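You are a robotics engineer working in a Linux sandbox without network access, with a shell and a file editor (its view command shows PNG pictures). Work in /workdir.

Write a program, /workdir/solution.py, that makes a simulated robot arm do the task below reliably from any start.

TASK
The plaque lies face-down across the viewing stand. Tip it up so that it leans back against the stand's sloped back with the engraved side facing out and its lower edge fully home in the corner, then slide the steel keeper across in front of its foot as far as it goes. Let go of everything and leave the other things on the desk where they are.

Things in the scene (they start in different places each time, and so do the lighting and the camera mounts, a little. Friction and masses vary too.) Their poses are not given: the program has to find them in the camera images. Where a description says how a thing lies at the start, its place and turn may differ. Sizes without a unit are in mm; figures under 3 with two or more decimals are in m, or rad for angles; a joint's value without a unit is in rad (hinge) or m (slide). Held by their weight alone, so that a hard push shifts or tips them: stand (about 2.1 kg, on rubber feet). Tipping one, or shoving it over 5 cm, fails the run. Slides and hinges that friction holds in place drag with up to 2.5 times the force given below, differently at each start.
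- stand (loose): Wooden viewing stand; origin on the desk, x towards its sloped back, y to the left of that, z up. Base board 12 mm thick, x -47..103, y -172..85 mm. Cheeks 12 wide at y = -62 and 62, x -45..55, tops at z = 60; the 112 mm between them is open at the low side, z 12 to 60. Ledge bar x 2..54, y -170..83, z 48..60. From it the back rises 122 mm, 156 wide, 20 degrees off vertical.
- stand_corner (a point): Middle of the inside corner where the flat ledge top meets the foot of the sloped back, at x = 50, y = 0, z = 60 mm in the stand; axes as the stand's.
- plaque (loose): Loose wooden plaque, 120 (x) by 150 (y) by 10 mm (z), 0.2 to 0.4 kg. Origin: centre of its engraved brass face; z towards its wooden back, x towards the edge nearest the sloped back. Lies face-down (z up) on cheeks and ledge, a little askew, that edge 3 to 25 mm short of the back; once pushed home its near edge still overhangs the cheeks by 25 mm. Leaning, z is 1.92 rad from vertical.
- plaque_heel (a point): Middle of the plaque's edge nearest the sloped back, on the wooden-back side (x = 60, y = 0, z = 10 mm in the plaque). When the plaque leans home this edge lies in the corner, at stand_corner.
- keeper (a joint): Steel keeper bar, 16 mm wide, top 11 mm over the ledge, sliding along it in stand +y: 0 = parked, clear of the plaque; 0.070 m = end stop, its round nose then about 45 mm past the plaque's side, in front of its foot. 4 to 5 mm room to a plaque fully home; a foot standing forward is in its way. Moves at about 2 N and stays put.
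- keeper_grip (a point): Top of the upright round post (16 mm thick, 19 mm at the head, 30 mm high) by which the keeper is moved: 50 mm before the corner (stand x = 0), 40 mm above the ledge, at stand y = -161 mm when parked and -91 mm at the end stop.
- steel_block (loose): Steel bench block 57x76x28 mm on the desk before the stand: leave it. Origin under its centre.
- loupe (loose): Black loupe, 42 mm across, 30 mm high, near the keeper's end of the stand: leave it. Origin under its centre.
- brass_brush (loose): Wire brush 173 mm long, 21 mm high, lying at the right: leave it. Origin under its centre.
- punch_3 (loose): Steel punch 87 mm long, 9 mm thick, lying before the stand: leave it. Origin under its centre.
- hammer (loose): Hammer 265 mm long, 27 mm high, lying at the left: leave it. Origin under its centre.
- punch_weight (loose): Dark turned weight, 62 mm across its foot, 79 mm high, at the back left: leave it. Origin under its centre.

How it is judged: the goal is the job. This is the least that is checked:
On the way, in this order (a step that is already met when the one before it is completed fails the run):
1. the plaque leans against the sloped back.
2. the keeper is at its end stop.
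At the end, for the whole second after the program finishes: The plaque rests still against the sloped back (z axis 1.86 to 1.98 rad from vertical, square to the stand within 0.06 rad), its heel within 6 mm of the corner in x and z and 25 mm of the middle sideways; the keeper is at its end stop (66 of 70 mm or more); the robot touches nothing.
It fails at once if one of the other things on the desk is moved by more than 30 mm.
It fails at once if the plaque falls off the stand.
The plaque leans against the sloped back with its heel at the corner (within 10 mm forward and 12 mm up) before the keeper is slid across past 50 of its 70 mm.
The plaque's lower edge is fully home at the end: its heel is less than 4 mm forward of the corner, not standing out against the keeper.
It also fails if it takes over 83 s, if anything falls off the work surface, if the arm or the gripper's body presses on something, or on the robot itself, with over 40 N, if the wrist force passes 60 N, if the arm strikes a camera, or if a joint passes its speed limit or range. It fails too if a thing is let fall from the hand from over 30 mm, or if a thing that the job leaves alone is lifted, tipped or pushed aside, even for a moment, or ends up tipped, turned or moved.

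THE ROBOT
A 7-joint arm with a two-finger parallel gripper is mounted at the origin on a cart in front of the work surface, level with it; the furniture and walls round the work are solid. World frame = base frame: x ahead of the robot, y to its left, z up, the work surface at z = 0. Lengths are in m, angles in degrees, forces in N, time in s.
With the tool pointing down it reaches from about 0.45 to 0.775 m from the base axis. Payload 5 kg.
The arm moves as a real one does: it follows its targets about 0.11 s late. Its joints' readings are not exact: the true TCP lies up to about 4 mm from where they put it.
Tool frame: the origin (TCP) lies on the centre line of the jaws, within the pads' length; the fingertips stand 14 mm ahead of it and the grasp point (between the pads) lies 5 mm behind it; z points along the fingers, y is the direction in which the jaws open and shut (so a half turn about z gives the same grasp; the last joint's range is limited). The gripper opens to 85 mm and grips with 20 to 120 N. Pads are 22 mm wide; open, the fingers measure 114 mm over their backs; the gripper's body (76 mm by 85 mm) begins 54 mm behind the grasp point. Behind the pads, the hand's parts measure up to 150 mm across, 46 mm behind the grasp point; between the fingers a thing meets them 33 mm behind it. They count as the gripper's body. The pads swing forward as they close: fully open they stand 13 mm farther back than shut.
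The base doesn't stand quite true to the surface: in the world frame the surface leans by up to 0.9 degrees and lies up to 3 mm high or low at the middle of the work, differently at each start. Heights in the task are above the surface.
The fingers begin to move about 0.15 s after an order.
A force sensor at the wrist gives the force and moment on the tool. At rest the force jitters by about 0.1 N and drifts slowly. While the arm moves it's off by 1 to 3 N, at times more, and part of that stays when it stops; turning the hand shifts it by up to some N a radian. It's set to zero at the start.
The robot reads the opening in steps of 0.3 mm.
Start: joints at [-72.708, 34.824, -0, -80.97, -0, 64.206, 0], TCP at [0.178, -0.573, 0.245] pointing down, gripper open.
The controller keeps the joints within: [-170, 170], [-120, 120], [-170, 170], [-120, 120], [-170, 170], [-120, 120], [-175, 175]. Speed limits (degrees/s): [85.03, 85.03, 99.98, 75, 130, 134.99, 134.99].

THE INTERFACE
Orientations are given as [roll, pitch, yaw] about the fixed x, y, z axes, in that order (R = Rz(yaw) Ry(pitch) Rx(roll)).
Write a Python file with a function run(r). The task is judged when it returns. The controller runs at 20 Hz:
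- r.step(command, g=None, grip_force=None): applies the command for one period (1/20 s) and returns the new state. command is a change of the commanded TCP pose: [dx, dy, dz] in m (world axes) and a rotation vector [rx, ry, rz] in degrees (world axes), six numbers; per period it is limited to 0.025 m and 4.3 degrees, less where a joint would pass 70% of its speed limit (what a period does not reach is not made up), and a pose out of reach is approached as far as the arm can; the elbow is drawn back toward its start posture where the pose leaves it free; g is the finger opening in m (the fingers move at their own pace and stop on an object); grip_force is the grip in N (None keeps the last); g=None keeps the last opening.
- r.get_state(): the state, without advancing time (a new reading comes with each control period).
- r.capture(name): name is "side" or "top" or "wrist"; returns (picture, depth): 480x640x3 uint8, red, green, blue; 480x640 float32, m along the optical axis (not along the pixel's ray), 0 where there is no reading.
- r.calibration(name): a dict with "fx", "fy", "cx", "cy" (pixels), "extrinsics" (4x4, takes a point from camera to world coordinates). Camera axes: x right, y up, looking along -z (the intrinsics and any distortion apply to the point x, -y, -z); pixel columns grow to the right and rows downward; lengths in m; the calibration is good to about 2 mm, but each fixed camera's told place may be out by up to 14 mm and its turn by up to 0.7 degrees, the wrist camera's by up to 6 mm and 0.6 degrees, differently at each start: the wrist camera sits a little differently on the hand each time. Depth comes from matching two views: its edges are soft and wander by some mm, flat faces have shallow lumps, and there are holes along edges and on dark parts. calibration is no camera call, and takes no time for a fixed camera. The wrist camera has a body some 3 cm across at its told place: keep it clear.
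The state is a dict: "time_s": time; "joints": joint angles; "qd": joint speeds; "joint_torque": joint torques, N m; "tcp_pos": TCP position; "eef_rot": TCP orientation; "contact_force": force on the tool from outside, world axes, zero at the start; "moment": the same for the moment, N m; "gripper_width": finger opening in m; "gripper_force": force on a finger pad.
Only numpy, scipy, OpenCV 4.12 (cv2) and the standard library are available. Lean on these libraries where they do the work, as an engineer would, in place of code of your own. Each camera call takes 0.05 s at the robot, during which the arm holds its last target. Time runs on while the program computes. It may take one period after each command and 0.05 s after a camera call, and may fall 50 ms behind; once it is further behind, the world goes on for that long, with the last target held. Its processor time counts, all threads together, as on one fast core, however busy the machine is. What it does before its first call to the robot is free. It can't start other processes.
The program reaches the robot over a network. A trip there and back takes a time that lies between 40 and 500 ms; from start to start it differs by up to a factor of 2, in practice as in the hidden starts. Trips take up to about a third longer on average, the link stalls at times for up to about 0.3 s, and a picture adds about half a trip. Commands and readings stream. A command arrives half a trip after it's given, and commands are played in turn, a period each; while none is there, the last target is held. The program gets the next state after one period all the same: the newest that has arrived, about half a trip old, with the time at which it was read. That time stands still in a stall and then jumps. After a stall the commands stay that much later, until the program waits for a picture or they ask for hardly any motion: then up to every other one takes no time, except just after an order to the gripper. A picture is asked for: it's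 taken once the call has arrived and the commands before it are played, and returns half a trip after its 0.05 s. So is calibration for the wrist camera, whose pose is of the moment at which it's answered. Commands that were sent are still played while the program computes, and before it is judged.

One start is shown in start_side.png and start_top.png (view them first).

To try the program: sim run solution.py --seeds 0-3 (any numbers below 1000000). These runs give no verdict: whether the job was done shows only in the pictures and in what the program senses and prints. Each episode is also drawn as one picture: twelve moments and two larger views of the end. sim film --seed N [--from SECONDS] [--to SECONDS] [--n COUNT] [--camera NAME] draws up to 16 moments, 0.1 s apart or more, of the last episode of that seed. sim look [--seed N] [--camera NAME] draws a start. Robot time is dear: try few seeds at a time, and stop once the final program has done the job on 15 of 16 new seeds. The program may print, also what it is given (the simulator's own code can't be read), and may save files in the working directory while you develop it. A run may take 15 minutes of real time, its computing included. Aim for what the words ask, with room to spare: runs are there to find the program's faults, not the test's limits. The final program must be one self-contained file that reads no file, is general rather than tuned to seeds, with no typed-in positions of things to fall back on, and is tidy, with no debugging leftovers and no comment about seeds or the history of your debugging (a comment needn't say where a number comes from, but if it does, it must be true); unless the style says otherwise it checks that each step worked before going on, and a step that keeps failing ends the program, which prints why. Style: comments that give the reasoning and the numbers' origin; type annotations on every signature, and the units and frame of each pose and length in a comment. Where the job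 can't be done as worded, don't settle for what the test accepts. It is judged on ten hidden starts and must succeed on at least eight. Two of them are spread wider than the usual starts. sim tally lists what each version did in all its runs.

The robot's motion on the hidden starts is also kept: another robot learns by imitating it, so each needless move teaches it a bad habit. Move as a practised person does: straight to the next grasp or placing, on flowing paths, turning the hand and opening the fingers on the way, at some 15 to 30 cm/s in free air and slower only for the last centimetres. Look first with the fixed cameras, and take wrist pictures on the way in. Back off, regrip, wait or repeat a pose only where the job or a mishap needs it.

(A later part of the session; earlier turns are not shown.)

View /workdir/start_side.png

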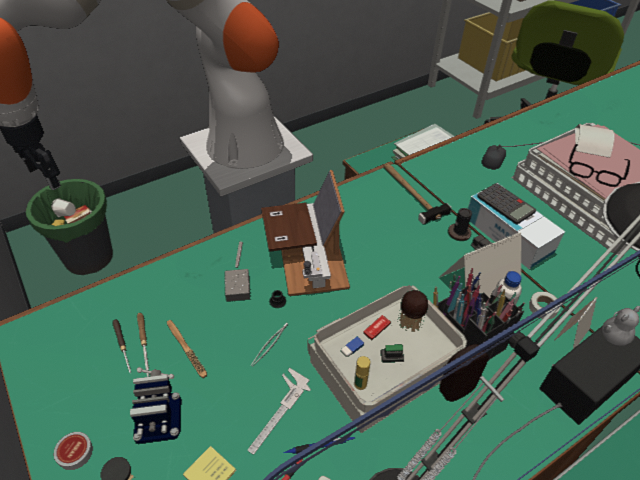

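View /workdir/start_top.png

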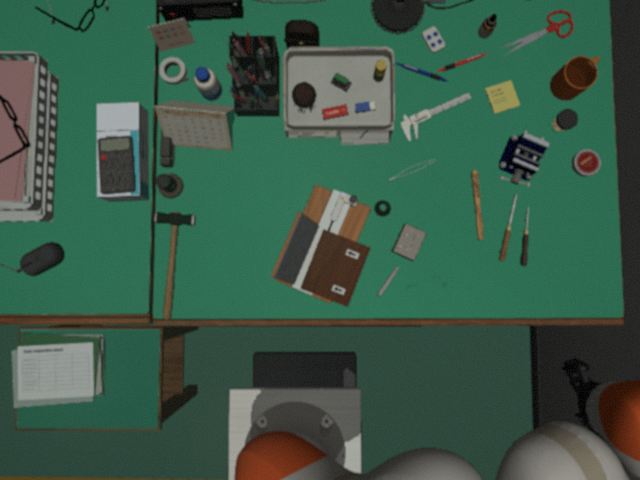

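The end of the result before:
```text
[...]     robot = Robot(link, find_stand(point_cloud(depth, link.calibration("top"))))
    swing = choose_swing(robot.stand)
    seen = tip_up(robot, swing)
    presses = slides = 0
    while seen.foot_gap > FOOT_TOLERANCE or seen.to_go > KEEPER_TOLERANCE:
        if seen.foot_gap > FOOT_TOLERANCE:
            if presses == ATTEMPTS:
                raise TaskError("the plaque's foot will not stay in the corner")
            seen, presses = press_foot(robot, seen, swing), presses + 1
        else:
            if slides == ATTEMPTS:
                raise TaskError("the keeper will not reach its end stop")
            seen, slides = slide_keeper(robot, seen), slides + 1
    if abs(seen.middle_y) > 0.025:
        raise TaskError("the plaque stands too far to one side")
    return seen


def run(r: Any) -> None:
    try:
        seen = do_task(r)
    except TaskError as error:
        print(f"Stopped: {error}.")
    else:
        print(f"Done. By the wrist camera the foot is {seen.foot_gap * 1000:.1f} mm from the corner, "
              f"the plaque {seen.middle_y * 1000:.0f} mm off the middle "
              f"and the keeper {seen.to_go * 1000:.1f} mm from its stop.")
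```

```bash
cd /workdir; sim run solution.py --seeds 100-103; sim run solution.py --seeds 104-107
```

```text
seed 100: ran (13.17 s, 0.35 s of it while the program computed)
  peaks (forces smoothed over 0.04 s; joint_speed as a share of its limit): {'wrist_N': 7.45, 'joint_speed': 0.56}
  printed:
    Done. By the wrist camera the foot is -0.1 mm from the corner, the plaque 1 mm off the middle and the keeper 0.8 mm from its stop.
seed 101: ran (13.25 s, 0.23 s of it while the program computed)
  peaks (forces smoothed over 0.04 s; joint_speed as a share of its limit): {'wrist_N': 7.43, 'joint_speed': 0.6}
  printed:
    Done. By the wrist camera the foot is 0.1 mm from the corner, the plaque 5 mm off the middle and the keeper 1.1 mm from its stop.
seed 102: ran (13.12 s, 0.24 s of it while the program computed)
  peaks (forces smoothed over 0.04 s; joint_speed as a share of its limit): {'wrist_N': 8.29, 'joint_speed': 0.58}
  printed:
    Done. By the wrist camera the foot is -0.4 mm from the corner, the plaque 1 mm off the middle and the keeper 0.9 mm from its stop.
seed 103: ran (13.24 s, 0.28 s of it while the program computed)
  peaks (forces smoothed over 0.04 s; joint_speed as a share of its limit): {'wrist_N': 8.55, 'joint_speed': 0.55}
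  printed:
    Done. By the wrist camera the foot is -0.1 mm from the corner, the plaque -6 mm off the middle and the keeper 0.6 mm from its stop.
seed 100 drawn, picture: /workdir/pics/film_24_100.png
seed 101 drawn, picture: /workdir/pics/film_24_101.png
seed 102 drawn, picture: /workdir/pics/film_24_102.png
seed 103 drawn, picture: /workdir/pics/film_24_103.png
4 run
seed 104: ran (13.29 s, 0.22 s of it while the program computed)
  peaks (forces smoothed over 0.04 s; joint_speed as a share of its limit): {'wrist_N': 8.71, 'joint_speed': 0.6}
  printed:
    Done. By the wrist camera the foot is 0.1 mm from the corner, the plaque 5 mm off the middle and the keeper 1.4 mm from its stop.
seed 105: ran (13.64 s, 0.35 s of it while the program computed)
  peaks (forces smoothed over 0.04 s; joint_speed as a share of its limit): {'wrist_N': 10.02, 'joint_speed': 0.6}
  printed:
    Done. By the wrist camera the foot is 0.5 mm from the corner, the plaque -3 mm off the middle and the keeper 1.8 mm from its stop.
seed 106: ran (13.89 s, 0.25 s of it while the program computed)
  peaks (forces smoothed over 0.04 s; joint_speed as a share of its limit): {'wrist_N': 8.88, 'joint_speed': 0.65}
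  printed:
    Done. By the wrist camera the foot is 0.0 mm from the corner, the plaque -0 mm off the middle and the keeper 0.8 mm from its stop.
seed 107: ran (13.28 s, 0.23 s of it while the program computed)
  peaks (forces smoothed over 0.04 s; joint_speed as a share of its limit): {'wrist_N': 7.58, 'joint_speed': 0.6}
  printed:
    Done. By the wrist camera the foot is -0.2 mm from the corner, the plaque -8 mm off the middle and the keeper 0.8 mm from its stop.
seed 104 drawn, picture: /workdir/pics/film_28_104.png
seed 105 drawn, picture: /workdir/pics/film_28_105.png
seed 106 drawn, picture: /workdir/pics/film_28_106.png
seed 107 drawn, picture: /workdir/pics/film_28_107.png
4 run
```

```bash
cd /workdir; sim run solution.py --seeds 108-111; sim run solution.py --seeds 112-115; sim tally; python3 - <<'E'
import cv2,glob,numpy as np
ims=[cv2.resize(cv2.imread(glob.glob('pics/film_*_%d.png'%s)[0])[675:],None,fx=.8,fy=.8,interpolation=cv2.INTER_AREA) for s in range(100,116)]
for k in (0,1): cv2.imwrite('pics/end%d.png'%k,np.vstack([np.hstack(ims[8*k+i:8*k+i+2]) for i in range(0,8,2)]))
E
```

View /workdir/pics/end0.png

View /workdir/pics/end1.png

```text
seed 108: ran (13.48 s, 0.23 s of it while the program computed)
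  peaks (forces smoothed over 0.04 s; joint_speed as a share of its limit): {'wrist_N': 7.41, 'joint_speed': 0.53}
  printed:
    Done. By the wrist camera the foot is 0.5 mm from the corner, the plaque -6 mm off the middle and the keeper 0.9 mm from its stop.
seed 109: ran (13.3 s, 0.23 s of it while the program computed)
  peaks (forces smoothed over 0.04 s; joint_speed as a share of its limit): {'wrist_N': 7.84, 'joint_speed': 0.6}
  printed:
    Done. By the wrist camera the foot is 0.3 mm from the corner, the plaque 8 mm off the middle and the keeper 1.0 mm from its stop.
seed 110: ran (13.32 s, 0.23 s of it while the program computed)
  peaks (forces smoothed over 0.04 s; joint_speed as a share of its limit): {'wrist_N': 7.27, 'joint_speed': 0.67}
  printed:
    Done. By the wrist camera the foot is 0.0 mm from the corner, the plaque 2 mm off the middle and the keeper 0.9 mm from its stop.
seed 111: ran (13.9 s, 0.24 s of it while the program computed)
  peaks (forces smoothed over 0.04 s; joint_speed as a share of its limit): {'wrist_N': 8.01, 'joint_speed': 0.58}
  printed:
    Done. By the wrist camera the foot is -0.1 mm from the corner, the plaque -7 mm off the middle and the keeper 1.7 mm from its stop.
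seed 108 drawn, picture: /workdir/pics/film_32_108.png
seed 109 drawn, picture: /workdir/pics/film_32_109.png
seed 110 drawn, picture: /workdir/pics/film_32_110.png
seed 111 drawn, picture: /workdir/pics/film_32_111.png
4 run
seed 112: ran (13.21 s, 0.24 s of it while the program computed)
  peaks (forces smoothed over 0.04 s; joint_speed as a share of its limit): {'wrist_N': 8.86, 'joint_speed': 0.56}
  printed:
    Done. By the wrist camera the foot is 0.0 mm from the corner, the plaque 4 mm off the middle and the keeper 0.8 mm from its stop.
seed 113: ran (13.87 s, 0.21 s of it while the program computed)
  peaks (forces smoothed over 0.04 s; joint_speed as a share of its limit): {'wrist_N': 9.43, 'joint_speed': 0.62}
  printed:
    Done. By the wrist camera the foot is -0.3 mm from the corner, the plaque -1 mm off the middle and the keeper 1.5 mm from its stop.
seed 114: ran (13.16 s, 0.23 s of it while the program computed)
  peaks (forces smoothed over 0.04 s; joint_speed as a share of its limit): {'wrist_N': 7.95, 'joint_speed': 0.63}
  printed:
    Done. By the wrist camera the foot is 0.0 mm from the corner, the plaque -4 mm off the middle and the keeper 1.5 mm from its stop.
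seed 115: ran (13.15 s, 0.23 s of it while the program computed)
  peaks (forces smoothed over 0.04 s; joint_speed as a share of its limit): {'wrist_N': 7.82, 'joint_speed': 0.55}
  printed:
    Done. By the wrist camera the foot is 0.1 mm from the corner, the plaque -2 mm off the middle and the keeper 0.6 mm from its stop.
seed 112 drawn, picture: /workdir/pics/film_36_112.png
seed 113 drawn, picture: /workdir/pics/film_36_113.png
seed 114 drawn, picture: /workdir/pics/film_36_114.png
seed 115 drawn, picture: /workdir/pics/film_36_115.png
4 run
version 1, dev/grab.py: 8 runs, on seeds 0-7; peak wrist force 0 N, highest fall 0 mm, largest shift of a thing to be left alone 0 mm
version 2, dev/t1.py: 5 runs, on seeds 0-3,6; peak wrist force 1 N, highest fall 0 mm, largest shift of a thing to be left alone 0 mm
version 3, dev/logged.py: 1 runs, on seeds 0; peak wrist force 10 N, highest fall 0 mm, largest shift of a thing to be left alone 0 mm
version 4, dev/logged.py: 4 runs, on seeds 1-4; peak wrist force 9 N, highest fall 0 mm, largest shift of a thing to be left alone 0 mm
version 5, dev/logged.py: 2 runs, on seeds 1,3; peak wrist force 9 N, highest fall 0 mm, largest shift of a thing to be left alone 0 mm
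version 6, solution.py as it stands: 16 runs, on seeds 100-115; peak wrist force 10 N, highest fall 0 mm, largest shift of a thing to be left alone 0 mm
```

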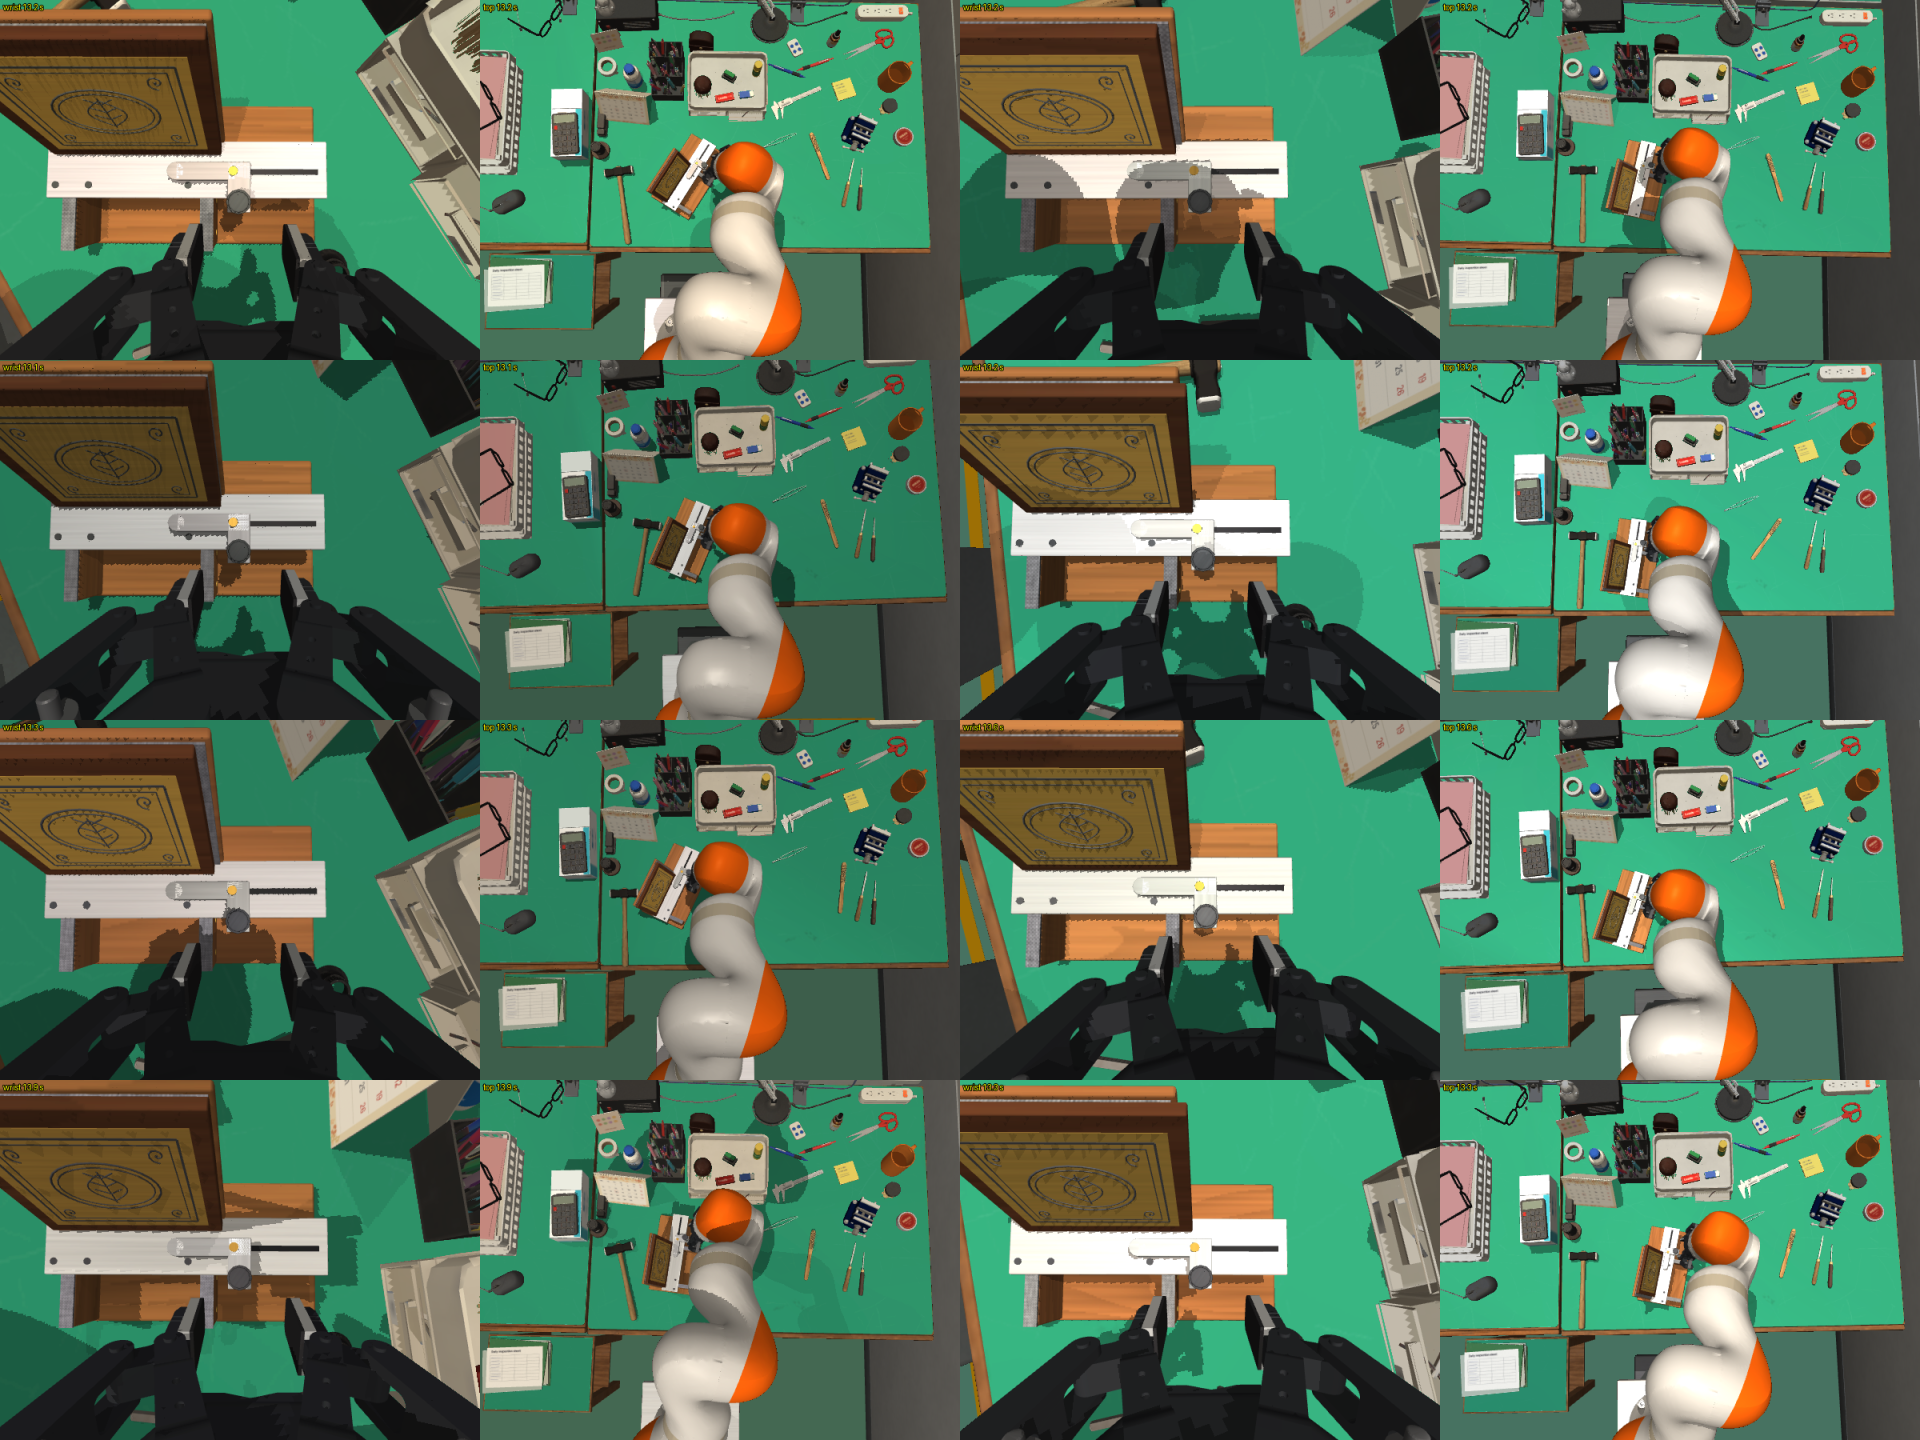

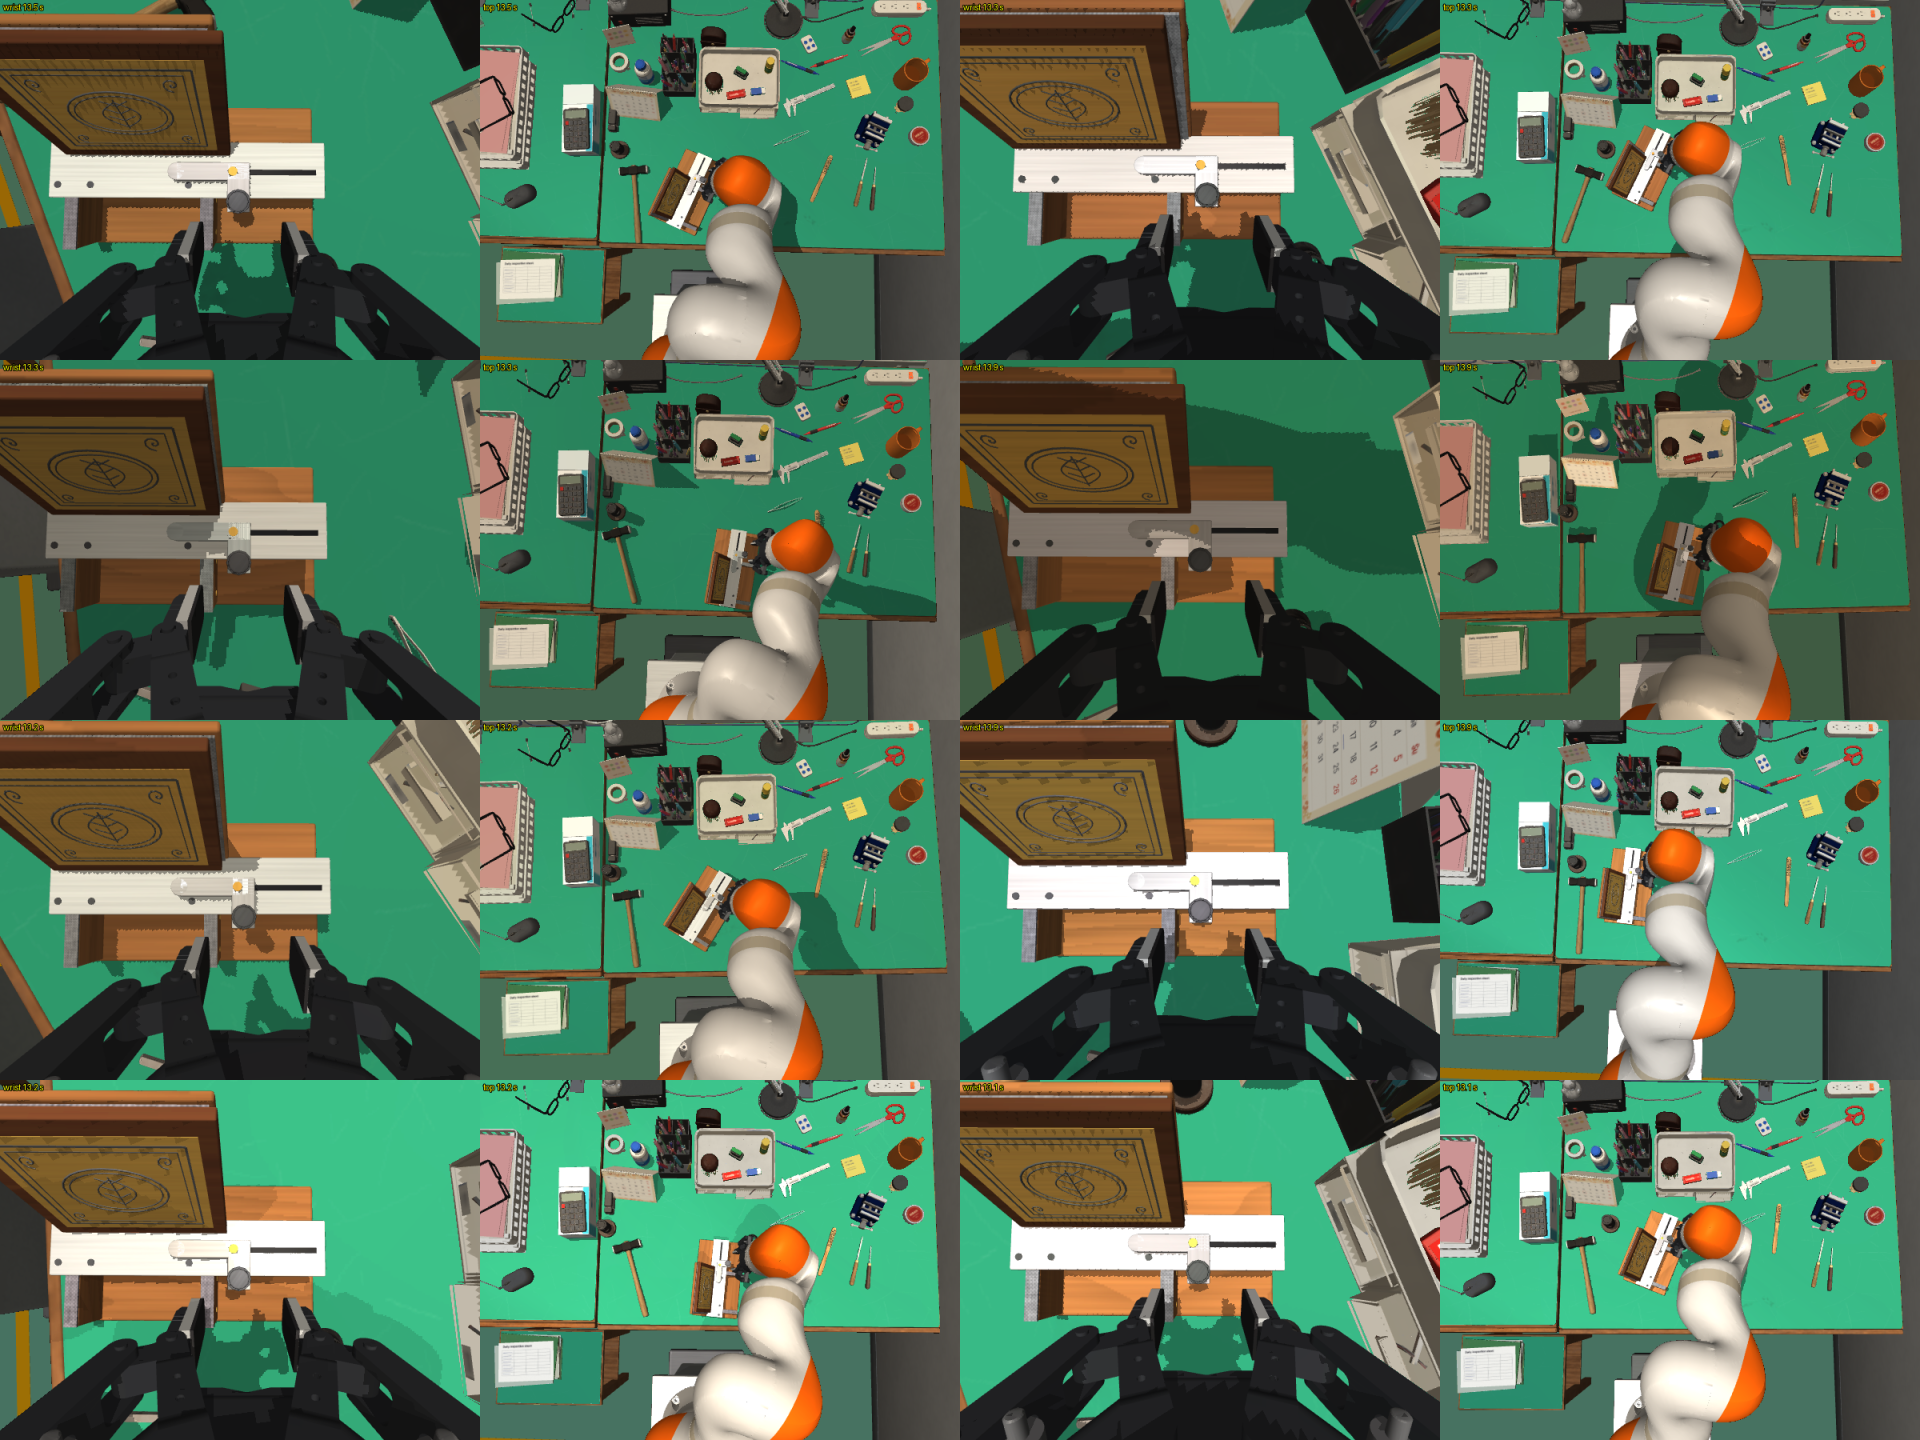

